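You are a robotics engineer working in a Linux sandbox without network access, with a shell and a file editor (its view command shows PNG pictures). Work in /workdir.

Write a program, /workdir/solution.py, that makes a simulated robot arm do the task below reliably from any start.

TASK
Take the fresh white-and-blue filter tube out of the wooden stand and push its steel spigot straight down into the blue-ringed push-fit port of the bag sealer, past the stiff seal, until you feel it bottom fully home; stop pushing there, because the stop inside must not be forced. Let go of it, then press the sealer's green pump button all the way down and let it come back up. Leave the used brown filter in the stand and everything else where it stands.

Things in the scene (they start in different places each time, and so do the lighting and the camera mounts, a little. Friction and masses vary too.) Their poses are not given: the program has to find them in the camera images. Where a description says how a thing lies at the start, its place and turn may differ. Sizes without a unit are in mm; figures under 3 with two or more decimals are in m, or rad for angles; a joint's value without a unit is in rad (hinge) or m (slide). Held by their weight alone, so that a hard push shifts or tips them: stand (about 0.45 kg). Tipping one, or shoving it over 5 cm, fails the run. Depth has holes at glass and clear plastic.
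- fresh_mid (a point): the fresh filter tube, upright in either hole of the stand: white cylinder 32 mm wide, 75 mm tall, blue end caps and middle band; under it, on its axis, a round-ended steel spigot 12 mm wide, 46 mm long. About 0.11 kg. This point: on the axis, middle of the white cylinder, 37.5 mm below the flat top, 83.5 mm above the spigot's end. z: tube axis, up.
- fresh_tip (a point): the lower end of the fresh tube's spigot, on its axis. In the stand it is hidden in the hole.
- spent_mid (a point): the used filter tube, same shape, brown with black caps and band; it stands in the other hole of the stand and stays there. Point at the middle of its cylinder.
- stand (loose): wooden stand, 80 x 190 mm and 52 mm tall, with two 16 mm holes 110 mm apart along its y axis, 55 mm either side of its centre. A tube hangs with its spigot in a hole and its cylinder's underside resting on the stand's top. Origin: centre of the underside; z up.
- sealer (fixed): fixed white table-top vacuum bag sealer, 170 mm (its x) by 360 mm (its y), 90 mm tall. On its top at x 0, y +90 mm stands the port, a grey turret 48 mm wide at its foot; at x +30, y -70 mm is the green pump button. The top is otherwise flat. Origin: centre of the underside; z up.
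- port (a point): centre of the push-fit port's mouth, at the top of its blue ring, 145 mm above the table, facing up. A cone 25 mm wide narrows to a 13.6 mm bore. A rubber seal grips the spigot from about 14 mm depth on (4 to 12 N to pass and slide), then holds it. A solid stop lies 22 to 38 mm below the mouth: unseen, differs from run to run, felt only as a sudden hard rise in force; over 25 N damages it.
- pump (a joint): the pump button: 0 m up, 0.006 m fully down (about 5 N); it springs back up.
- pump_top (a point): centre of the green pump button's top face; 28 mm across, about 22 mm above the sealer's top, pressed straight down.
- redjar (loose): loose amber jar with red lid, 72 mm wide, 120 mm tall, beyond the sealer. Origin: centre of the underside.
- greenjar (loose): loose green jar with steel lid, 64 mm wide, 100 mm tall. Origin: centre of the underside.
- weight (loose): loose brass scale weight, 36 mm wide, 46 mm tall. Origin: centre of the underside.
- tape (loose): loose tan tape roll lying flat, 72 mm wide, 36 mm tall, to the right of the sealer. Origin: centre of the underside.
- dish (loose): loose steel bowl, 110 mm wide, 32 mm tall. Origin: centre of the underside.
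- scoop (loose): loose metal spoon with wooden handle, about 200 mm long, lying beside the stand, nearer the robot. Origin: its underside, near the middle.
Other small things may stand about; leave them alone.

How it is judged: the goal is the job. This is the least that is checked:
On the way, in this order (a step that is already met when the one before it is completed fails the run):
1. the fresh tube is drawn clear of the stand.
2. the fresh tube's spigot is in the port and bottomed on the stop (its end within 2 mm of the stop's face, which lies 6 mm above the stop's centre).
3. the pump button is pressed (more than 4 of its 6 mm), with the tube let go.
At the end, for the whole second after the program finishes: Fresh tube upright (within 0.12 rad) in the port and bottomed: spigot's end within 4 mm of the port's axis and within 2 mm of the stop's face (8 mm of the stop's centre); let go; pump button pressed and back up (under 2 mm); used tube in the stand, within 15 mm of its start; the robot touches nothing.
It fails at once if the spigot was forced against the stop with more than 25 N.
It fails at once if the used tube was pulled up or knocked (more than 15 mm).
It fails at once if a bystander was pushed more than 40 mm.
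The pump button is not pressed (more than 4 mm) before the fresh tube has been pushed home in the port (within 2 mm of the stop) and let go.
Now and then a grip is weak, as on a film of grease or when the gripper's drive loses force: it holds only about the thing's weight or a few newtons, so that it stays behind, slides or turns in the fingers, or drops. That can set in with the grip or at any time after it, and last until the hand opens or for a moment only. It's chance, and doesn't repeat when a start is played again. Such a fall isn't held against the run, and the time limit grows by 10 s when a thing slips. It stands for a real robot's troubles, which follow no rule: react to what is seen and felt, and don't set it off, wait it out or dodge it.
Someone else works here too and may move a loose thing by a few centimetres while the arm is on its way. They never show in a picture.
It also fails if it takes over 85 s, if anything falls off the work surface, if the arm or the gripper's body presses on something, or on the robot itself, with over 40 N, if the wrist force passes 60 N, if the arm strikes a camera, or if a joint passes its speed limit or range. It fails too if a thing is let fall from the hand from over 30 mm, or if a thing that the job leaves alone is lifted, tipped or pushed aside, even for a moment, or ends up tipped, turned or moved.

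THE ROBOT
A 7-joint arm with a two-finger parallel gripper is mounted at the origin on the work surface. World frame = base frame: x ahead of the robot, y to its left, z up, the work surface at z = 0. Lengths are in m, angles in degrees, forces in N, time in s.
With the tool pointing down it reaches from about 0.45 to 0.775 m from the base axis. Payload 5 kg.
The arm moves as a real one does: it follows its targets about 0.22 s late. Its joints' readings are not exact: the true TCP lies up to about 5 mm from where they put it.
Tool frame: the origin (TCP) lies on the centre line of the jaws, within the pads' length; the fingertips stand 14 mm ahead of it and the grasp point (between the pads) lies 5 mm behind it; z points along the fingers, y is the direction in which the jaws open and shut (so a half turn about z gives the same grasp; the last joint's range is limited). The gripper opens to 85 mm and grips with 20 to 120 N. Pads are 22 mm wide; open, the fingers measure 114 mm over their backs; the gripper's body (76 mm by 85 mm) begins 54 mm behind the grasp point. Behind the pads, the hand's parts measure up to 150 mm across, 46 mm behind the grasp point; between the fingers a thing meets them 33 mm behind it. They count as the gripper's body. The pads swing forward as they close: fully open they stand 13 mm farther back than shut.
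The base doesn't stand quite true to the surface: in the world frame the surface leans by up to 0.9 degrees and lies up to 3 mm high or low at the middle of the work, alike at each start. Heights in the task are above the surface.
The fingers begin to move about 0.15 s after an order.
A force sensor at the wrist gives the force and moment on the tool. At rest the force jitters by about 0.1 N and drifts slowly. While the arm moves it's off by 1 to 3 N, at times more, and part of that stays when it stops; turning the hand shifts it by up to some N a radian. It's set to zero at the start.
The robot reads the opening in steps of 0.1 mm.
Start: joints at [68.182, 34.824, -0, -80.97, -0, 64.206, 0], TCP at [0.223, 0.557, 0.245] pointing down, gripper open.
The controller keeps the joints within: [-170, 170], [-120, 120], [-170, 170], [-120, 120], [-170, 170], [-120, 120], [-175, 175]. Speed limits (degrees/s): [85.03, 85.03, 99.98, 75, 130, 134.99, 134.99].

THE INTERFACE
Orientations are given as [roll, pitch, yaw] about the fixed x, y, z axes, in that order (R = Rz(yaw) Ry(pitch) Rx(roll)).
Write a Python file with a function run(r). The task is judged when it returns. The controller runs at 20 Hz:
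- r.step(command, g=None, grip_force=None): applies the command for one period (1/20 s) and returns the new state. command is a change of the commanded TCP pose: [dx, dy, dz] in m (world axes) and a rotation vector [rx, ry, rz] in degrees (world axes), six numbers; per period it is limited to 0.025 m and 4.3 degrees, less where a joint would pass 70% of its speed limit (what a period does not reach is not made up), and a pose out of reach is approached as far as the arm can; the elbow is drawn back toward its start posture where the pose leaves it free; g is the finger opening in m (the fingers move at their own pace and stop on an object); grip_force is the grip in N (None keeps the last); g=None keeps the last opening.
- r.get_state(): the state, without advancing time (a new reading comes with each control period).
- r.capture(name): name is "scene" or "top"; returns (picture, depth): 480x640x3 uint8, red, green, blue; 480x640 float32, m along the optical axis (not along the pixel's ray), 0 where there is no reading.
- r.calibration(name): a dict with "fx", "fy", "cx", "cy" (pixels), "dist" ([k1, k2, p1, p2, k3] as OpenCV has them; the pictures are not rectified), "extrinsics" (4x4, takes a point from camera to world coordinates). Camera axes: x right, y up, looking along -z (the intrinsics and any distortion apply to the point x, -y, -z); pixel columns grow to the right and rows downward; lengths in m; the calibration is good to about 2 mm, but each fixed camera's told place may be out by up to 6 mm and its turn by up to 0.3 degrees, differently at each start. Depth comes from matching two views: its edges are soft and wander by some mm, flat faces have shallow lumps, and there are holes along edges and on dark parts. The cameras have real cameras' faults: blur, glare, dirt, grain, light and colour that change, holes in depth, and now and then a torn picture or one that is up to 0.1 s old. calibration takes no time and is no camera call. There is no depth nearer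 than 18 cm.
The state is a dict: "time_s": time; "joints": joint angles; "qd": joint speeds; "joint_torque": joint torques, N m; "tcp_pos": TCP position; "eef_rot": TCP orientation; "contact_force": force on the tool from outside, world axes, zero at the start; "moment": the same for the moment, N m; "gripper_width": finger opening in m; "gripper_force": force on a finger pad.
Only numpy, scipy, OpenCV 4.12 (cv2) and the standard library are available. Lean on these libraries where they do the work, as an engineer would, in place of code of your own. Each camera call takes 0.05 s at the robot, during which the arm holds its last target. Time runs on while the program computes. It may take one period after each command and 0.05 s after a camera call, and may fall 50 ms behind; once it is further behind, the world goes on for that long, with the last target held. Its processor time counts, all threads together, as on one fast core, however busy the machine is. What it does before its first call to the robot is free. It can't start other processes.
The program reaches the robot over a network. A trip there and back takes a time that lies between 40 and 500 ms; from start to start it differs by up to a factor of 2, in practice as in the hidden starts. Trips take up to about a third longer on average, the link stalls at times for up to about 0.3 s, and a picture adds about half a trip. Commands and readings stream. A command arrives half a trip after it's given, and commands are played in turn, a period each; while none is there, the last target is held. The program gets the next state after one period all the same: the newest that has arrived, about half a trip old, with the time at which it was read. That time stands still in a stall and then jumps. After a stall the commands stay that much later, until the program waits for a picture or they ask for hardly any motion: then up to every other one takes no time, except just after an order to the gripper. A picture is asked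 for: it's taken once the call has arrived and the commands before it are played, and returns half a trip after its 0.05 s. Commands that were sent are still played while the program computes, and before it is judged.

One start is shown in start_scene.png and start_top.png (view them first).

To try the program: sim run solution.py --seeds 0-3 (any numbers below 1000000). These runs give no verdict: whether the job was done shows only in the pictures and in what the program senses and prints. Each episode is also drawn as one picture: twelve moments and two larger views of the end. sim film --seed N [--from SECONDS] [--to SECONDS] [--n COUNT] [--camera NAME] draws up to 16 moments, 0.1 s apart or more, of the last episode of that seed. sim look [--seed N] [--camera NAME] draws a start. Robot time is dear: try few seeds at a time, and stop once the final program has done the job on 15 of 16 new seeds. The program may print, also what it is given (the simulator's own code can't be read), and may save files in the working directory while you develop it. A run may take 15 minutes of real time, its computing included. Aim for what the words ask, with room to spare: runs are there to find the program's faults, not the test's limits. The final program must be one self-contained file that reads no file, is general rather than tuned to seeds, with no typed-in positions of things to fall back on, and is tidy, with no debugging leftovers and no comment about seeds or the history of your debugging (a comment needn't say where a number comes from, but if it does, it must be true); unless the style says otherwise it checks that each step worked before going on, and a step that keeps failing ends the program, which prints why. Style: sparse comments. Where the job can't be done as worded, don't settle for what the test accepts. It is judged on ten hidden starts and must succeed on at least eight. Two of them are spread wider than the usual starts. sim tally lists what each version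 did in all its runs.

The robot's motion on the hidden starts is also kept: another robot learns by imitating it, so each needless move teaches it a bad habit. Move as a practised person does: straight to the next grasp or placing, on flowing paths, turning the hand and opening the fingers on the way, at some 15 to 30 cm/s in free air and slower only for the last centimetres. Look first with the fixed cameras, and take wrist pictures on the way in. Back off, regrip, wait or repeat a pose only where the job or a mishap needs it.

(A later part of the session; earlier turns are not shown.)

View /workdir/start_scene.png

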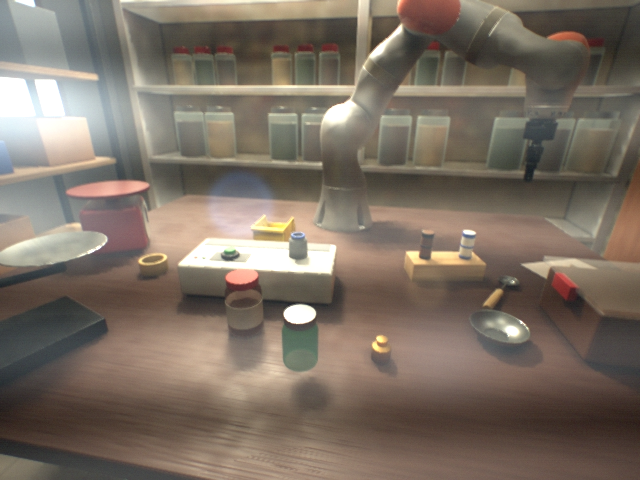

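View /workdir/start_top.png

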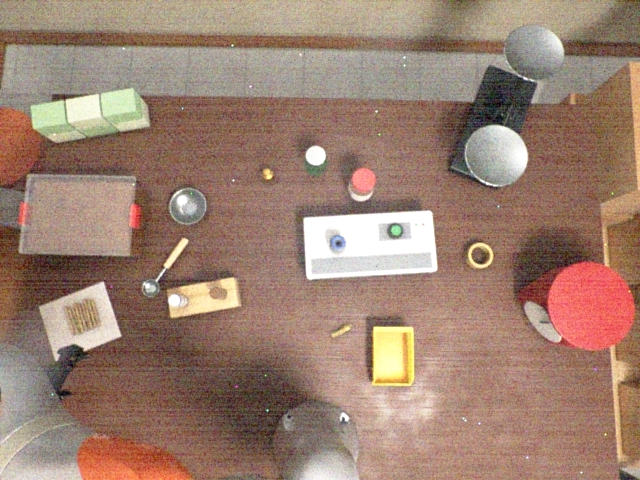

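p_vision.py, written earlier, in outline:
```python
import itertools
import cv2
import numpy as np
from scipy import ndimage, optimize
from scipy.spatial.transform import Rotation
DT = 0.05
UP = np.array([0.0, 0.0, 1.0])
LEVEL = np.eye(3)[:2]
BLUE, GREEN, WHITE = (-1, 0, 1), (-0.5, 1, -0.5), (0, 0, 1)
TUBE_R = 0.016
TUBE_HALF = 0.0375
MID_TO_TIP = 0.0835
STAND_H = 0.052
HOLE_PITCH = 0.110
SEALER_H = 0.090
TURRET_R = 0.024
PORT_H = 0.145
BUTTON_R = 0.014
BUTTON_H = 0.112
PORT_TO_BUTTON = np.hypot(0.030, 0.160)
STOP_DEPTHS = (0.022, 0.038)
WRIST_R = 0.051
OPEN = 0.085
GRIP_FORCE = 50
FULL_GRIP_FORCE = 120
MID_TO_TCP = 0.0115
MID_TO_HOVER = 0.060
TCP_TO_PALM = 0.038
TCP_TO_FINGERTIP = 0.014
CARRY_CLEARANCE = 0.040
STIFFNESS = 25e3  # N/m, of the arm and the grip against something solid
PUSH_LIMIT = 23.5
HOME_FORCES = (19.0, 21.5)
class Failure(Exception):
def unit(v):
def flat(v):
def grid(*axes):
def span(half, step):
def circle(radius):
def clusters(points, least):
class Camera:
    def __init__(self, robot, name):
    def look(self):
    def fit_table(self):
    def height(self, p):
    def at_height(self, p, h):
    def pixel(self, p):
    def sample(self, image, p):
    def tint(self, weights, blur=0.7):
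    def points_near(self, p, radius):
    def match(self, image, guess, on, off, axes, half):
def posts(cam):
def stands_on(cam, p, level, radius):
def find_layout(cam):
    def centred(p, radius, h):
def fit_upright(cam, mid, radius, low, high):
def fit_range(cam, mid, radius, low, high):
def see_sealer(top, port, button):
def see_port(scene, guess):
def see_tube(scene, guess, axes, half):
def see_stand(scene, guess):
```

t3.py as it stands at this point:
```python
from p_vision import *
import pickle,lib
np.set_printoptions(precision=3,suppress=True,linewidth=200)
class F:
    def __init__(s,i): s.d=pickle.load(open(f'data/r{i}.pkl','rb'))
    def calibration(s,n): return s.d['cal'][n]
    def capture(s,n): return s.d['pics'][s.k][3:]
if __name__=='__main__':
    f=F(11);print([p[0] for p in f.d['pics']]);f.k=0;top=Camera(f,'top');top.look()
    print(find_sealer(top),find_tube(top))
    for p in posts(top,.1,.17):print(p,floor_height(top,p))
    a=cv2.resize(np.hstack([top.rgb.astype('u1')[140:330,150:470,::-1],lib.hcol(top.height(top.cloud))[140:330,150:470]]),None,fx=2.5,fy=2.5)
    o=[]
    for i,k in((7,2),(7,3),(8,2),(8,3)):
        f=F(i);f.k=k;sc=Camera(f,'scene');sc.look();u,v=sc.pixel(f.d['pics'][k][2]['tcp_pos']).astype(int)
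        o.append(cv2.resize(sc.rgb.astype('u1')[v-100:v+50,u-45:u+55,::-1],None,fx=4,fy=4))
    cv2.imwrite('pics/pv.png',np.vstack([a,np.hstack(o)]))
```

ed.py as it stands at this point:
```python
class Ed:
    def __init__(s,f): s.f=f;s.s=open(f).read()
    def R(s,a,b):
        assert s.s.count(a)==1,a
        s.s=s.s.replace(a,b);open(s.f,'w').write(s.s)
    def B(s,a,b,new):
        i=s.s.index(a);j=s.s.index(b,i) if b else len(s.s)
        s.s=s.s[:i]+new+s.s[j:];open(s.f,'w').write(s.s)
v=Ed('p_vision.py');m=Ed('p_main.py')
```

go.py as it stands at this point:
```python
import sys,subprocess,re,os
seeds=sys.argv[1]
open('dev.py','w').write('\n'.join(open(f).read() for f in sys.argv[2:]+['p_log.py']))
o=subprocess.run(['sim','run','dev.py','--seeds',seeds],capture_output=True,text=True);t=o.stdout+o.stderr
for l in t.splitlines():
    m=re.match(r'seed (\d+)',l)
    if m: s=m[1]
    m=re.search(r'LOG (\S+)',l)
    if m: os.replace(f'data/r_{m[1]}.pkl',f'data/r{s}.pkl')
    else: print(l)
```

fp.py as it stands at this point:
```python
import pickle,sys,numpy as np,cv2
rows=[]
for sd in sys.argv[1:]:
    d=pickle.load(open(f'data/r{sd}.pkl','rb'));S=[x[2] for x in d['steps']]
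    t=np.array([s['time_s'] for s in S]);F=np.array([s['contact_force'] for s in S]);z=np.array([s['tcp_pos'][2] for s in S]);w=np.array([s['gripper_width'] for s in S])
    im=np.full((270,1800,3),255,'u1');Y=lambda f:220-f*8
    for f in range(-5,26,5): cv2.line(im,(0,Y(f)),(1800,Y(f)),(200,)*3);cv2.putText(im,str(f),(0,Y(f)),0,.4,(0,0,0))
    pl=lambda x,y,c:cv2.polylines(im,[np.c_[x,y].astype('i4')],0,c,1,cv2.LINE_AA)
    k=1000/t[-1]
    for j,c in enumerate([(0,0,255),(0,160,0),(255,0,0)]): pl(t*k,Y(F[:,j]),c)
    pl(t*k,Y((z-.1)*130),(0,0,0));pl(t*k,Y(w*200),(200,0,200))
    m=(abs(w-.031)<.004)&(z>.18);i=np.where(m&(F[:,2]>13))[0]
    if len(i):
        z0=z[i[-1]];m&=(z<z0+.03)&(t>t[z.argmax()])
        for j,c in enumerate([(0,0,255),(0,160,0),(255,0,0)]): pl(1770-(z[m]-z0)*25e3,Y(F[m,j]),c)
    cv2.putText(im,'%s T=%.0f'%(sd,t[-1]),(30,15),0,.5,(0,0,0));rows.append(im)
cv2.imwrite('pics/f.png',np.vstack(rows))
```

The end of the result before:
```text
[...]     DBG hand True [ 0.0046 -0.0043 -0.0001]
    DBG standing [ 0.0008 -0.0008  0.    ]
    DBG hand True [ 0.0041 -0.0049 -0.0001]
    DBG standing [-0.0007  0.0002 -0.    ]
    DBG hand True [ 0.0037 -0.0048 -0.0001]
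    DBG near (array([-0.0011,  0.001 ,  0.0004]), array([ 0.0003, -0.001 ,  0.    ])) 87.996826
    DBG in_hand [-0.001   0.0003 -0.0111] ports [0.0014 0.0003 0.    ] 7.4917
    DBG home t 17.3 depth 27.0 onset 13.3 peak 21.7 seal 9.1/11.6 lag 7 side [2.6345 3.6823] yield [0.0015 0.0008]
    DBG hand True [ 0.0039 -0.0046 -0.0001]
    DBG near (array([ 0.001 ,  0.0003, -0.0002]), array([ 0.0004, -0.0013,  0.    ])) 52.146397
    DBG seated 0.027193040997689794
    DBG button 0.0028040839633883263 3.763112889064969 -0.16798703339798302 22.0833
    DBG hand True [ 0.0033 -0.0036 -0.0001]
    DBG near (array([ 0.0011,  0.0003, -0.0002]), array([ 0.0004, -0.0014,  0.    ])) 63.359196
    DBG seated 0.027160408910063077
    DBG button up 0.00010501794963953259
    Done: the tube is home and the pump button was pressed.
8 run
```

```bash
cd /workdir; cat > t6.py <<'E'
from p_vision import *
import t3
np.set_printoptions(precision=1,suppress=True,linewidth=200)
for i in range(19):
    f=t3.F(i);sc=Camera(f,'scene');f.k=1;sc.look()
    S=[x[2] for x in f.d['steps']];b=[s for s in S if s['gripper_width']<.005 and s['contact_force'][2]>8][0]['tcp_pos']
    truth=b[2]+.006-.014-sc.at_height(b,BUTTON_H)[2];o=[];cs=[]
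    for f.k in range(2,len(f.d['pics'])):
        sc.look();t=f.d['pics'][f.k][2]['tcp_pos'];h=fit_upright(sc,t,WRIST_R,.185,.215)
        front=unit(flat(sc.pos-h));side=np.cross(UP,front);a=np.linspace(-.7,.7,9)[:,None];arc=.04*(np.sin(a)*side+np.cos(a)*front)
        on,off=(np.vstack([arc+(.156+z)*UP for z in zs]) for zs in((.002,.004,.02),(-.002,-.004,-.012)))
        m,c=sc.match(np.log(sc.tint((1,1,1))+30),h,on,off,[UP],.014)
        o.append((t-m)[2]-truth);cs.append(c)
    print(i,'%.1f'%(truth*1e3),np.array(o)*1e3,np.array(cs))
E
python3 t6.py
```

```text
0 -3.5 [-12.5 -12.  -11.  -11.5 -11.  -10. ] [0.7 1.  0.8 0.6 0.5 0.6]
1 4.5 [-11. -11.  -9.  -9.   2.  -9.] [0.6 0.8 0.6 0.6 0.8 0.6]
2 5.4 [-13.4 -12.9 -10.4 -10.4 -10.4  -9.9] [1.2 1.3 1.  1.  1.2 0.9]
3 1.1 [-9.6 -9.6 -9.1 -8.6 -9.1 -9.6] [1.3 1.3 0.9 1.2 1.  1.2]
4 -2.8 [-10.7 -10.7  -0.2  -9.7  -0.2  -9.7] [1.1 0.8 0.8 0.6 0.7 0.6]
5 -2.9 [-7.6 -8.6 -7.6 -8.1 -9.1 -8.6] [1.3 1.3 1.3 1.  1.2 1.1]
6 -1.5 [  0.  -10.  -10.  -10.  -10.5  -9.   -8.5   1.   -9. ] [0.5 0.5 0.6 0.5 0.5 0.6 0.5 0.4 0.8]
7 -1.0 [-11.5 -11.5 -11.  -10.  -10.  -11.  -10. ] [0.9 0.8 0.7 1.1 0.9 1.3 0.9]
8 2.9 [-7.9 -7.9 -8.4 -8.4 -9.4  0.6] [1.5 1.6 0.9 0.9 1.1 1.4]
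9 1.3 [-11.3 -11.3 -10.3 -10.8 -11.3  -8.3  -8.3  -9.3  -8.3] [1.5 1.3 1.3 1.5 1.4 1.1 1.  0.8 1.1]
10 2.7 [-12.2 -12.7 -11.7 -11.7 -11.2 -10.7] [0.9 1.1 0.9 1.1 1.1 0.8]
11 -0.3 [-10.2 -10.7   1.8   2.3   2.3] [1.3 1.3 1.2 1.2 1.1]
12 6.5 [-11.  -11.5 -10.  -11.  -11. ] [0.6 0.7 0.6 0.6 0.4]
13 3.8 [-11.8 -10.8 -11.8 -10.8 -11.8] [1.3 1.3 1.2 1.2 1.2]
14 2.7 [-12.7 -13.7 -10.7 -10.2  -9.7] [1.  1.1 0.9 0.9 1. ]
15 4.6 [-12.1 -12.6  -9.6 -10.6  -9.1] [0.7 0.7 0.6 0.5 0.6]
16 5.5 [-11.5 -11.5  -9.  -10.   -8.5] [0.3 0.4 0.3 0.3 0.3]
17 -0.2 [-9.3 -9.3 -7.8  1.7 -8.3] [0.9 0.9 0.9 0.8 1. ]
18 8.6 [-13.6 -13.6 -12.6  -2.1 -11.6] [0.5 0.4 0.6 0.8 0.6]
```

```bash
cd /workdir; cat > t6.py <<'E'
from p_vision import *
import t3
np.set_printoptions(precision=1,suppress=True,linewidth=220)
zs=np.arange(110,220)*1e-3;P=[];ids=[]
for i in range(19):
    f=t3.F(i);sc=Camera(f,'scene');f.k=1;sc.look()
    S=[x[2] for x in f.d['steps']];b=[s for s in S if s['gripper_width']<.005 and s['contact_force'][2]>8][0]['tcp_pos']
    truth=b[2]+.006-.014-sc.at_height(b,BUTTON_H)[2]
    for f.k in range(2,len(f.d['pics'])):
        sc.look();t=f.d['pics'][f.k][2]['tcp_pos'];h=fit_upright(sc,t,WRIST_R,.185,.215)-truth*UP
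        front=unit(flat(sc.pos-h));side=np.cross(UP,front);a=np.linspace(-.7,.7,9)[:,None];arc=.04*(np.sin(a)*side+np.cos(a)*front)
        P.append(sc.sample(np.log(sc.tint((1,1,1))+30),h+arc+zs[:,None,None]*UP).mean(1));ids.append(i)
P=np.array(P);ids=np.array(ids);print(np.c_[zs*1e3,(P.mean(0)-P.mean())*10][20:90:2].T)
for on,off in(((169,172,175,178,181),(152,149,146,143,140)),((158,168,171,174,177),(153,150,147,144,141)),((158,168,171),(163,153,150,147))):
    d=np.arange(-14,15);sc_=np.array([P[:,np.array(on)-110+k].mean(1)-P[:,np.array(off)-110+k].mean(1) for k in d]);e=d[sc_.argmax(0)]
    print(on,off,e.mean(),e.std(),e.min(),e.max(),sc_.max(0).min())
E
python3 t6.py
```

```text
[[130.  132.  134.  136.  138.  140.  142.  144.  146.  148.  150.  152.  154.  156.  158.  160.  162.  164.  166.  168.  170.  172.  174.  176.  178.  180.  182.  184.  186.  188.  190.  192.  194.  196.  198. ]
 [ -5.8  -5.8  -5.8  -5.8  -5.7  -5.2  -4.3  -3.9  -4.3  -5.3  -6.   -6.3  -5.7  -4.4  -3.5  -3.7  -3.9  -2.8  -0.5   2.    3.6   4.3   4.4   4.2   4.    4.1   4.7   5.6   6.3   6.6   6.9   7.6   8.4   8.7   8.3]]
(169, 172, 175, 178, 181) (152, 149, 146, 143, 140) 10.230088495575222 4.368043343081178 -2 14 0.3512435
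(158, 168, 171, 174, 177) (153, 150, 147, 144, 141) 9.513274336283185 4.570228871029236 -2 14 0.27044964
(158, 168, 171) (163, 153, 150, 147) 5.707964601769912 5.8622557740010715 -2 14 0.16784096
```

```bash
cd /workdir; python3 - <<'E'
from ed import *
v.R('def button_height','''def see_hand(scene, guess):
    """The downward hand's TCP from the round, light wrist and its edge against the dark gripper."""
    hand = fit_upright(scene, guess, WRIST_R, 0.185, 0.215)
    if hand is None:
        return None
    arc = near_side(scene, hand, 0.040, 0.65) + TCP_TO_WRIST * UP
    rows = np.arange(0.002, 0.014, 0.002)
    light, dark = (np.vstack([arc + z * UP for z in zs]) for zs in (rows, -rows))
    levelled, contrast = scene.match(np.log(scene.tint((1, 1, 1)) + 30), hand, light, dark, [UP], 0.012)
    return levelled if contrast > 0.2 else hand


def button_height''')
v.R('def see_tube','''def near_side(cam, centre, radius, share):
    """Offsets to points across the side of an upright cylinder that faces the camera."""
    side = unit(np.cross(centre - cam.pos, UP))
    a = np.arcsin(np.linspace(-share, share, 8))[:, None]
    return radius * (np.sin(a) * side + np.cos(a) * np.cross(side, UP))


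def see_tube''')
v.B("    side = unit(np.cross(guess - scene.pos, UP))\n    a = np.arcsin","    bands =","    arc = near_side(scene, guess, TUBE_R, 0.93)\n")
v.R("WRIST_R = 0.051\n","WRIST_R = 0.051\nTCP_TO_WRIST = 0.166\n")
m.R("fit_upright(self.scene, arm.tcp - self.to_arm, WRIST_R, 0.185, 0.215)","see_hand(self.scene, arm.tcp - self.to_arm)")
m.R("arm.tcp - hand) < 0.018","arm.tcp - hand) < 0.022")
m.R("ready = touch + 0.011","ready = touch + 0.007")
E
cat > t6.py <<'E'
from p_vision import *
import t3
np.set_printoptions(precision=1,suppress=True,linewidth=220)
for i in range(19):
    f=t3.F(i);sc=Camera(f,'scene');f.k=1;sc.look()
    S=[x[2] for x in f.d['steps']];b=[s for s in S if s['gripper_width']<.005 and s['contact_force'][2]>8][0]['tcp_pos']
    truth=b[2]+.006-.014-sc.at_height(b,BUTTON_H)[2];o=[]
    for f.k in range(2,len(f.d['pics'])):
        sc.look();t=f.d['pics'][f.k][2]['tcp_pos'];o.append((t-see_hand(sc,t))[2]-truth)
    print(i,np.array(o)*1e3)
E
python3 t6.py
cat > p_fault.py <<'E'
_run0=run
class _Fault:
    """mode chosen per start for testing"""
    def __init__(s,r,mode): s.r=r;s.mode=mode;s.on=False;s.used=False;s.z0=None;s.zmax=0
    def __getattr__(s,n): return getattr(s.r,n)
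    def step(s,c,g=None,grip_force=None):
        st=s.r.get_state();z=st['tcp_pos'][2]
        held=st['gripper_force']>40 and st['gripper_width']>.025
        if held: s.zmax=max(s.zmax,z)
        if held and not s.used:
            if s.mode=='lift' and c[2]>0 or s.mode=='seal' and z>.2 and st['contact_force'][2]>3 or s.mode=='fall' and z>.2 and z<s.zmax-.036:
                s.on=s.used=True;print('FAULT',s.mode,st['time_s'])
        if g is not None and g>.05: s.on=False
        if s.on: g=.0319 if s.mode=='seal' else .0325
        return s.r.step(c,g=g,grip_force=grip_force)
def run(r):
    if MODE=='moved':
        o=Job.survey
        def sv(s): o(s);s.tube=s.tube+[.025,-.035,0]
        Job.survey=sv
    _run0(_Fault(r,MODE))
E
i=19; for md in moved lift seal fall; do echo "MODE='$md'" > p_mode.py; python3 go.py $i p_vision.py p_main.py p_mode.py p_fault.py | grep -v -e 'DBG hand'; i=$((i+1)); done; python3 fp.py 19 20 21 22
```

View /workdir/pics/f.png

```text
0 [-1.5 -1.5  0.5  0.5 -1.  -0. ]
1 [-0.  -0.5  3.   3.5  9.5  2. ]
2 [-2.9 -2.9 -0.9 -0.9 -0.9  0.1]
3 [ 0.4 -0.1 -0.6 -0.6  0.4  0.4]
4 [-0.2 -0.7  9.3  2.8  7.8  3.3]
5 [2.9 0.9 2.4 1.9 2.4 2.4]
6 [ 9.5  0.   1.5  2.   1.   2.5  2.5 10.5  2.5]
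7 [-2.  -2.5 -1.5 -1.5 -1.  -1.5 -0.5]
8 [ 2.1  2.1  3.1  3.1  7.6 10.1]
9 [0.2 0.7 1.2 0.2 1.7 3.7 3.7 1.2 2.7]
10 [-0.2 -2.7  0.3  0.3  1.3  0.3]
11 [ 1.3 -0.2 12.3 10.8 11.8]
12 [-1.  -1.5  1.5 -0.5 -0. ]
13 [-1.3  0.7 -0.8 -0.8 -0.8]
14 [-2.7 -4.7 -1.2  0.3  0.3]
15 [-1.6 -3.1  1.9 -0.1  1.4]
16 [ -1.5  -2.    1.5 -18.5   2.5]
17 [1.7 1.2 4.2 9.2 3.2]
18 [-3.1 -3.6 -1.1  5.4  0.9]
seed 19: ran (25.05 s, 0.05 s of it while the program computed)
  peaks (forces smoothed over 0.04 s; joint_speed as a share of its limit): {'wrist_N': 21.06, 'joint_speed': 0.29}
  printed:
    DBG survey [0.5675 0.2763 0.0939] [ 0.5538 -0.0383  0.1498] [ 0.5418 -0.2021  0.1169] True ['port', 'button', 'tubes'] ['port', 'button', 'tubes']
    DBG standing [-0.0243  0.0342  0.    ]
    DBG standing [-0.0003 -0.0003 -0.    ]
    DBG standing [ 0.0004  0.0007 -0.    ]
    DBG near (array([ 0.0016,  0.0027, -0.002 ]), array([-0.0002, -0.0016,  0.    ])) 82.58128
    DBG in_hand [-0.0013 -0.0005 -0.0105] ports [0.0014 0.0004 0.    ] 8.575
    DBG home t 16.9 depth 27.4 onset 16.5 peak 21.1 seal 8.0/11.2 lag 6 side [1.8652 1.3118] yield [-0.0005 -0.0008]
    DBG near (array([0.0014, 0.0001, 0.0008]), array([-0.0003, -0.0015,  0.    ])) 72.59803
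    DBG seated 0.026607954749607726
    DBG button -0.008407106048288662 3.954974219902386 -0.6291266193973002 22.6167
    DBG near (array([ 0.0005, -0.0001,  0.0006]), array([ 0.0006, -0.0026,  0.    ])) 75.451355
    DBG seated 0.026868792043781536
    DBG button up 0.00035911611202575633
    Done: the tube is home and the pump button was pressed.
seed 19 drawn, picture: /workdir/pics/film_43_19.png
1 run
seed 20: ran (31.89 s, 0.05 s of it while the program computed)
  peaks (forces smoothed over 0.04 s; joint_speed as a share of its limit): {'wrist_N': 21.86, 'joint_speed': 0.3}
  printed:
    DBG survey [0.5249 0.2056 0.0903] [ 0.5165 -0.0801  0.1464] [ 0.5467 -0.2416  0.1142] True ['port', 'button', 'tubes'] ['port', 'button', 'tubes']
    DBG standing [ 0.0001 -0.0006  0.    ]
    DBG standing [0.0007 0.0006 0.    ]
    DBG standing [-0.0003  0.     -0.    ]
    FAULT lift 5.5083
    DBG recover 6.1667 0.05687 [0.5262 0.2064 0.116 ]
    DBG standing [-0.0005 -0.0009 -0.    ]
    DBG standing [ 0.0007 -0.0002  0.    ]
    DBG near (array([-0.0007,  0.0019,  0.0005]), array([ 0.0006, -0.0007,  0.    ])) 36.29975
    DBG in_hand [-0.0005 -0.0003  0.001 ] ports [0.0013 0.0006 0.    ] 10.2667
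    DBG home t 24.1 depth 37.0 onset 15.2 peak 21.8 seal 8.9/14.3 lag 6 side [1.123  4.0079] yield [ 0.0007 -0.0011]
    DBG near (array([-0.001 , -0.0003, -0.0003]), array([ 0.0012, -0.0043,  0.    ])) 38.095284
    DBG seated 0.03734948081701772
    DBG button -0.006384270952608642 4.0586751913736565 -0.37975848179534444 29.5417
    DBG near (array([ 0.0003, -0.0007,  0.0001]), array([ 0.0013, -0.0044,  0.    ])) 41.742424
    DBG seated 0.036983002572457235
    DBG button up 0.0018833246823658084
    Done: the tube is home and the pump button was pressed.
seed 20 drawn, picture: /workdir/pics/film_44_20.png
1 run
seed 21: ran (38.26 s, 0.05 s of it while the program computed)
  peaks (forces smoothed over 0.04 s; joint_speed as a share of its limit): {'wrist_N': 21.12, 'joint_speed': 0.35}
  printed:
    DBG survey [0.3799 0.2572 0.0909] [ 0.5762 -0.0701  0.1476] [ 0.5682 -0.2312  0.1143] True ['port', 'button', 'tubes'] ['port', 'button', 'tubes']
    DBG standing [-0.0005 -0.0018 -0.    ]
    DBG standing [0.0005 0.0006 0.    ]
    DBG standing [-0.0005 -0.001  -0.    ]
    DBG near (array([ 0.0007,  0.0002, -0.0013]), array([ 0.    , -0.0009,  0.    ])) 30.314058
    DBG in_hand [-0.0006  0.     -0.0112] ports [0.0008 0.0003 0.    ] 8.3333
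    FAULT seal 10.7833
    DBG home t 30.7 depth 48.9 onset 13.4 peak 21.9 seal 12.6/12.4 lag 7 side [1.4395 4.8195] yield [-0.0002 -0.0005]
    DBG near (array([ 0.0005, -0.0017,  0.0184]), array([0.0001, 0.0012, 0.    ])) 35.287647
    DBG near (array([ 0.0002, -0.0018,  0.0183]), array([-0.0001,  0.0025,  0.    ])) 57.79909
    DBG seated 0.03060436660692198
    DBG button -0.001153108388590618 3.602853151718126 0.1296344256777887 35.5583
    DBG near (array([ 0.0002, -0.002 ,  0.0183]), array([0.0001, 0.0007, 0.    ])) 49.11466
    DBG near (array([ 0.0013, -0.0017,  0.0187]), array([-0.0004,  0.0015,  0.    ])) 51.530838
    DBG seated 0.03023277533261079
    DBG button up -0.001034338499704024
    Done: the tube is home and the pump button was pressed.
seed 21 drawn, picture: /workdir/pics/film_45_21.png
1 run
seed 22: stopped at 31.40 s: the arm or the gripper's body pressed on something with over 40 N (gripper body on fresh_c1) (31.4 s)
  peaks (forces smoothed over 0.04 s; joint_speed as a share of its limit): {'wrist_N': 13.32, 'joint_speed': 0.33}
  printed:
    DBG survey [0.6137 0.2168 0.0917] [ 0.5161 -0.0987  0.147 ] [ 0.5619 -0.252   0.1143] True ['port', 'button', 'tubes'] ['port', 'button', 'tubes']
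    DBG standing [ 0.0004 -0.0001  0.    ]
    DBG standing [-0.0002  0.0001 -0.    ]
    DBG near (array([-0.0014,  0.0011, -0.0012]), array([ 0.001 , -0.0023,  0.    ])) 82.31701
    DBG in_hand [-0.004  -0.0008 -0.0117] ports [0.0016 0.0006 0.    ] 9.1
    FAULT fall 10.0583
seed 22 drawn, picture: /workdir/pics/film_46_22.png
1 run
Traceback (most recent call last):
  File "/workdir/fp.py", line 4, in <module>
    d=pickle.load(open(f'data/r{sd}.pkl','rb'));S=[x[2] for x in d['steps']]
                  ~~~~^^^^^^^^^^^^^^^^^^^^^^^^
FileNotFoundError: [Errno 2] No such file or directory: 'data/r22.pkl'
```

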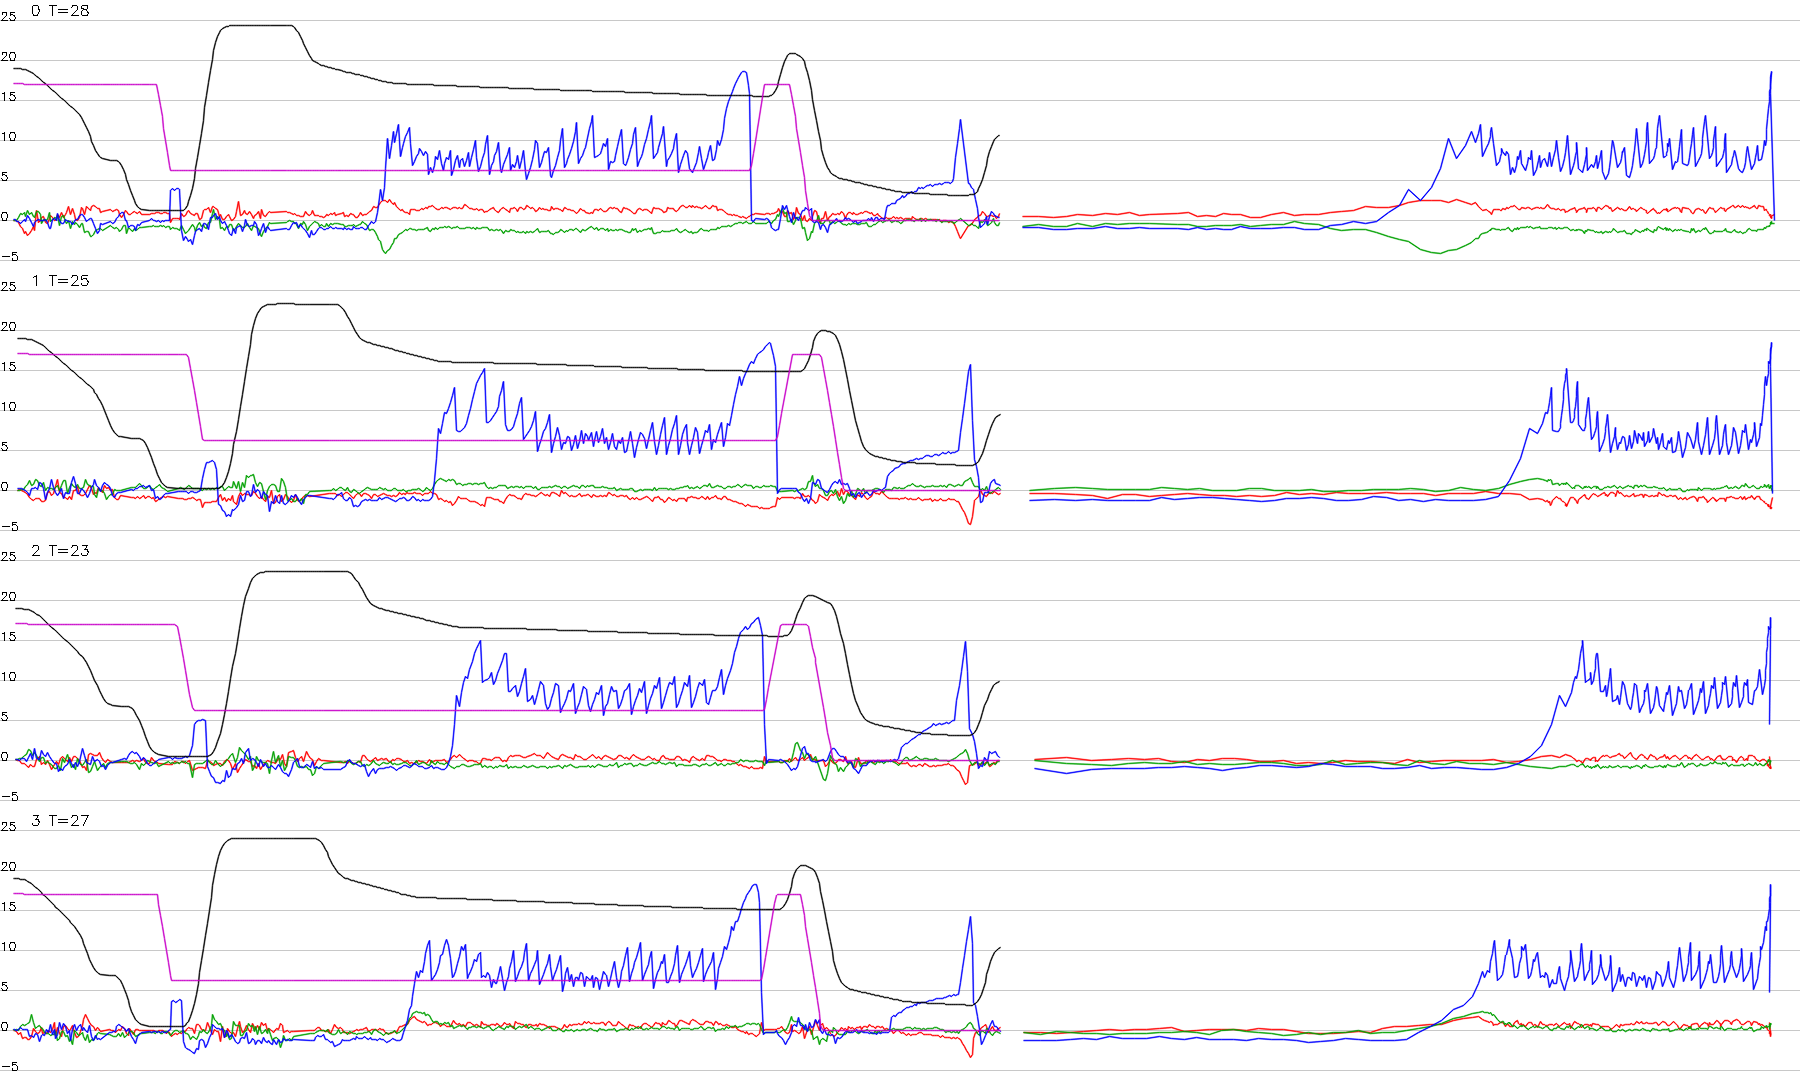

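```bash
cd /workdir; python3 fp.py 20 21; sim film --seed 22 --from 9.8 --to 31 --n 8 --camera scene
cat > t6.py <<'E'
from p_vision import *
import t3
np.set_printoptions(precision=1,suppress=True,linewidth=220)
zs=np.arange(120,216,2)*1e-3;P=[];ids=[]
for i in range(22):
    f=t3.F(i);sc=Camera(f,'scene');f.k=1;sc.look()
    S=[x[2] for x in f.d['steps']];b=[s for s in S if s['gripper_width']<.005 and s['contact_force'][2]>8][0]['tcp_pos']
    truth=b[2]+.006-.014-sc.at_height(b,BUTTON_H)[2];o=[]
    for f.k in range(2,len(f.d['pics'])):
        sc.look();t=f.d['pics'][f.k][2]['tcp_pos'];h=fit_upright(sc,t-truth*UP,WRIST_R,.185,.215)
        q=sc.points_near(h+.165*UP,.09)-h;r=np.hypot(q[:,0],q[:,1]);k=q@unit(flat(sc.pos-h))>.75*r;q=q[k];r=r[k]
        P.append([np.median(r[abs(q[:,2]-z)<.0015]) if (abs(q[:,2]-z)<.0015).any() else np.nan for z in zs])
        d=span(.016,.0005);e=np.minimum(abs(r-np.interp(q[:,2]-d[:,None],[.158,.182],[.038,.051])),.004).mean(1);o.append(d[e.argmin()])
    print(i,np.array(o)*1e3)
print(np.c_[zs,np.nanmedian(P,0)].T[:,8:44]*1e3)
E
python3 t6.py
```

View /workdir/pics/film_46_22.png

View /workdir/pics/f.png

```text
picture: /workdir/pics/part_0_22.png
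0 [ 7.5  7.5  8.   9.   9.  10.5]
1 [ 6.  10.5  5.5  6.   5.5  6. ]
2 [8.5 8.  7.5 8.  4.  5. ]
3 [5.  4.5 7.5 6.5 5.5 6. ]
4 [9.5 8.  6.  6.  7.5 7.5]
5 [5.5 7.5 5.  3.  5.5 4. ]
6 [5.5 7.  6.5 6.5 7.  7.5 8.  4.5 6.5]
7 [7.5 9.5 7.  6.5 7.  6.  5.5]
8 [6.  4.5 7.5 6.  8.5 6.5]
9 [6.  9.5 5.  6.5 8.5 5.5 4.5 6.  5.5]
10 [ 8.5 11.   7.5  7.   8.5  9.5]
11 [7.  7.  5.  7.5 5.5]
12 [ 5.5  8.   7.  10.   7. ]
13 [ 7.5 10.   8.   9.   6.5]
14 [6.5 8.  6.  5.5 6. ]
15 [7.  8.  7.5 6.5 3.5]
16 [8.  9.  3.  8.  5.5]
17 [5.  5.5 6.5 5.5 3. ]
18 [10.  10.5  9.   7.5  9.5]
19 [5.  7.  8.5 6.5 7.  7. ]
20 [ 5.5  9.5  9.   9.  10.5  4.5  8.   7.5]
21 [ 7.5 12.  10.5  7.   8.5  8.   8.  10.5]
[[136.  138.  140.  142.  144.  146.  148.  150.  152.  154.  156.  158.  160.  162.  164.  166.  168.  170.  172.  174.  176.  178.  180.  182.  184.  186.  188.  190.  192.  194.  196.  198.  200.  202.  204.  206. ]
 [ 36.9  36.9  36.8  36.9  36.9  36.9  36.9  37.1  37.   36.8  36.2  34.6  32.9  32.6  33.7  36.4  39.6  42.1  43.4  44.2  44.8  45.3  45.9  46.7  47.6  48.4  49.   49.6  49.9  50.2  50.6  50.8  51.1  51.3  51.5  51.7]]
```

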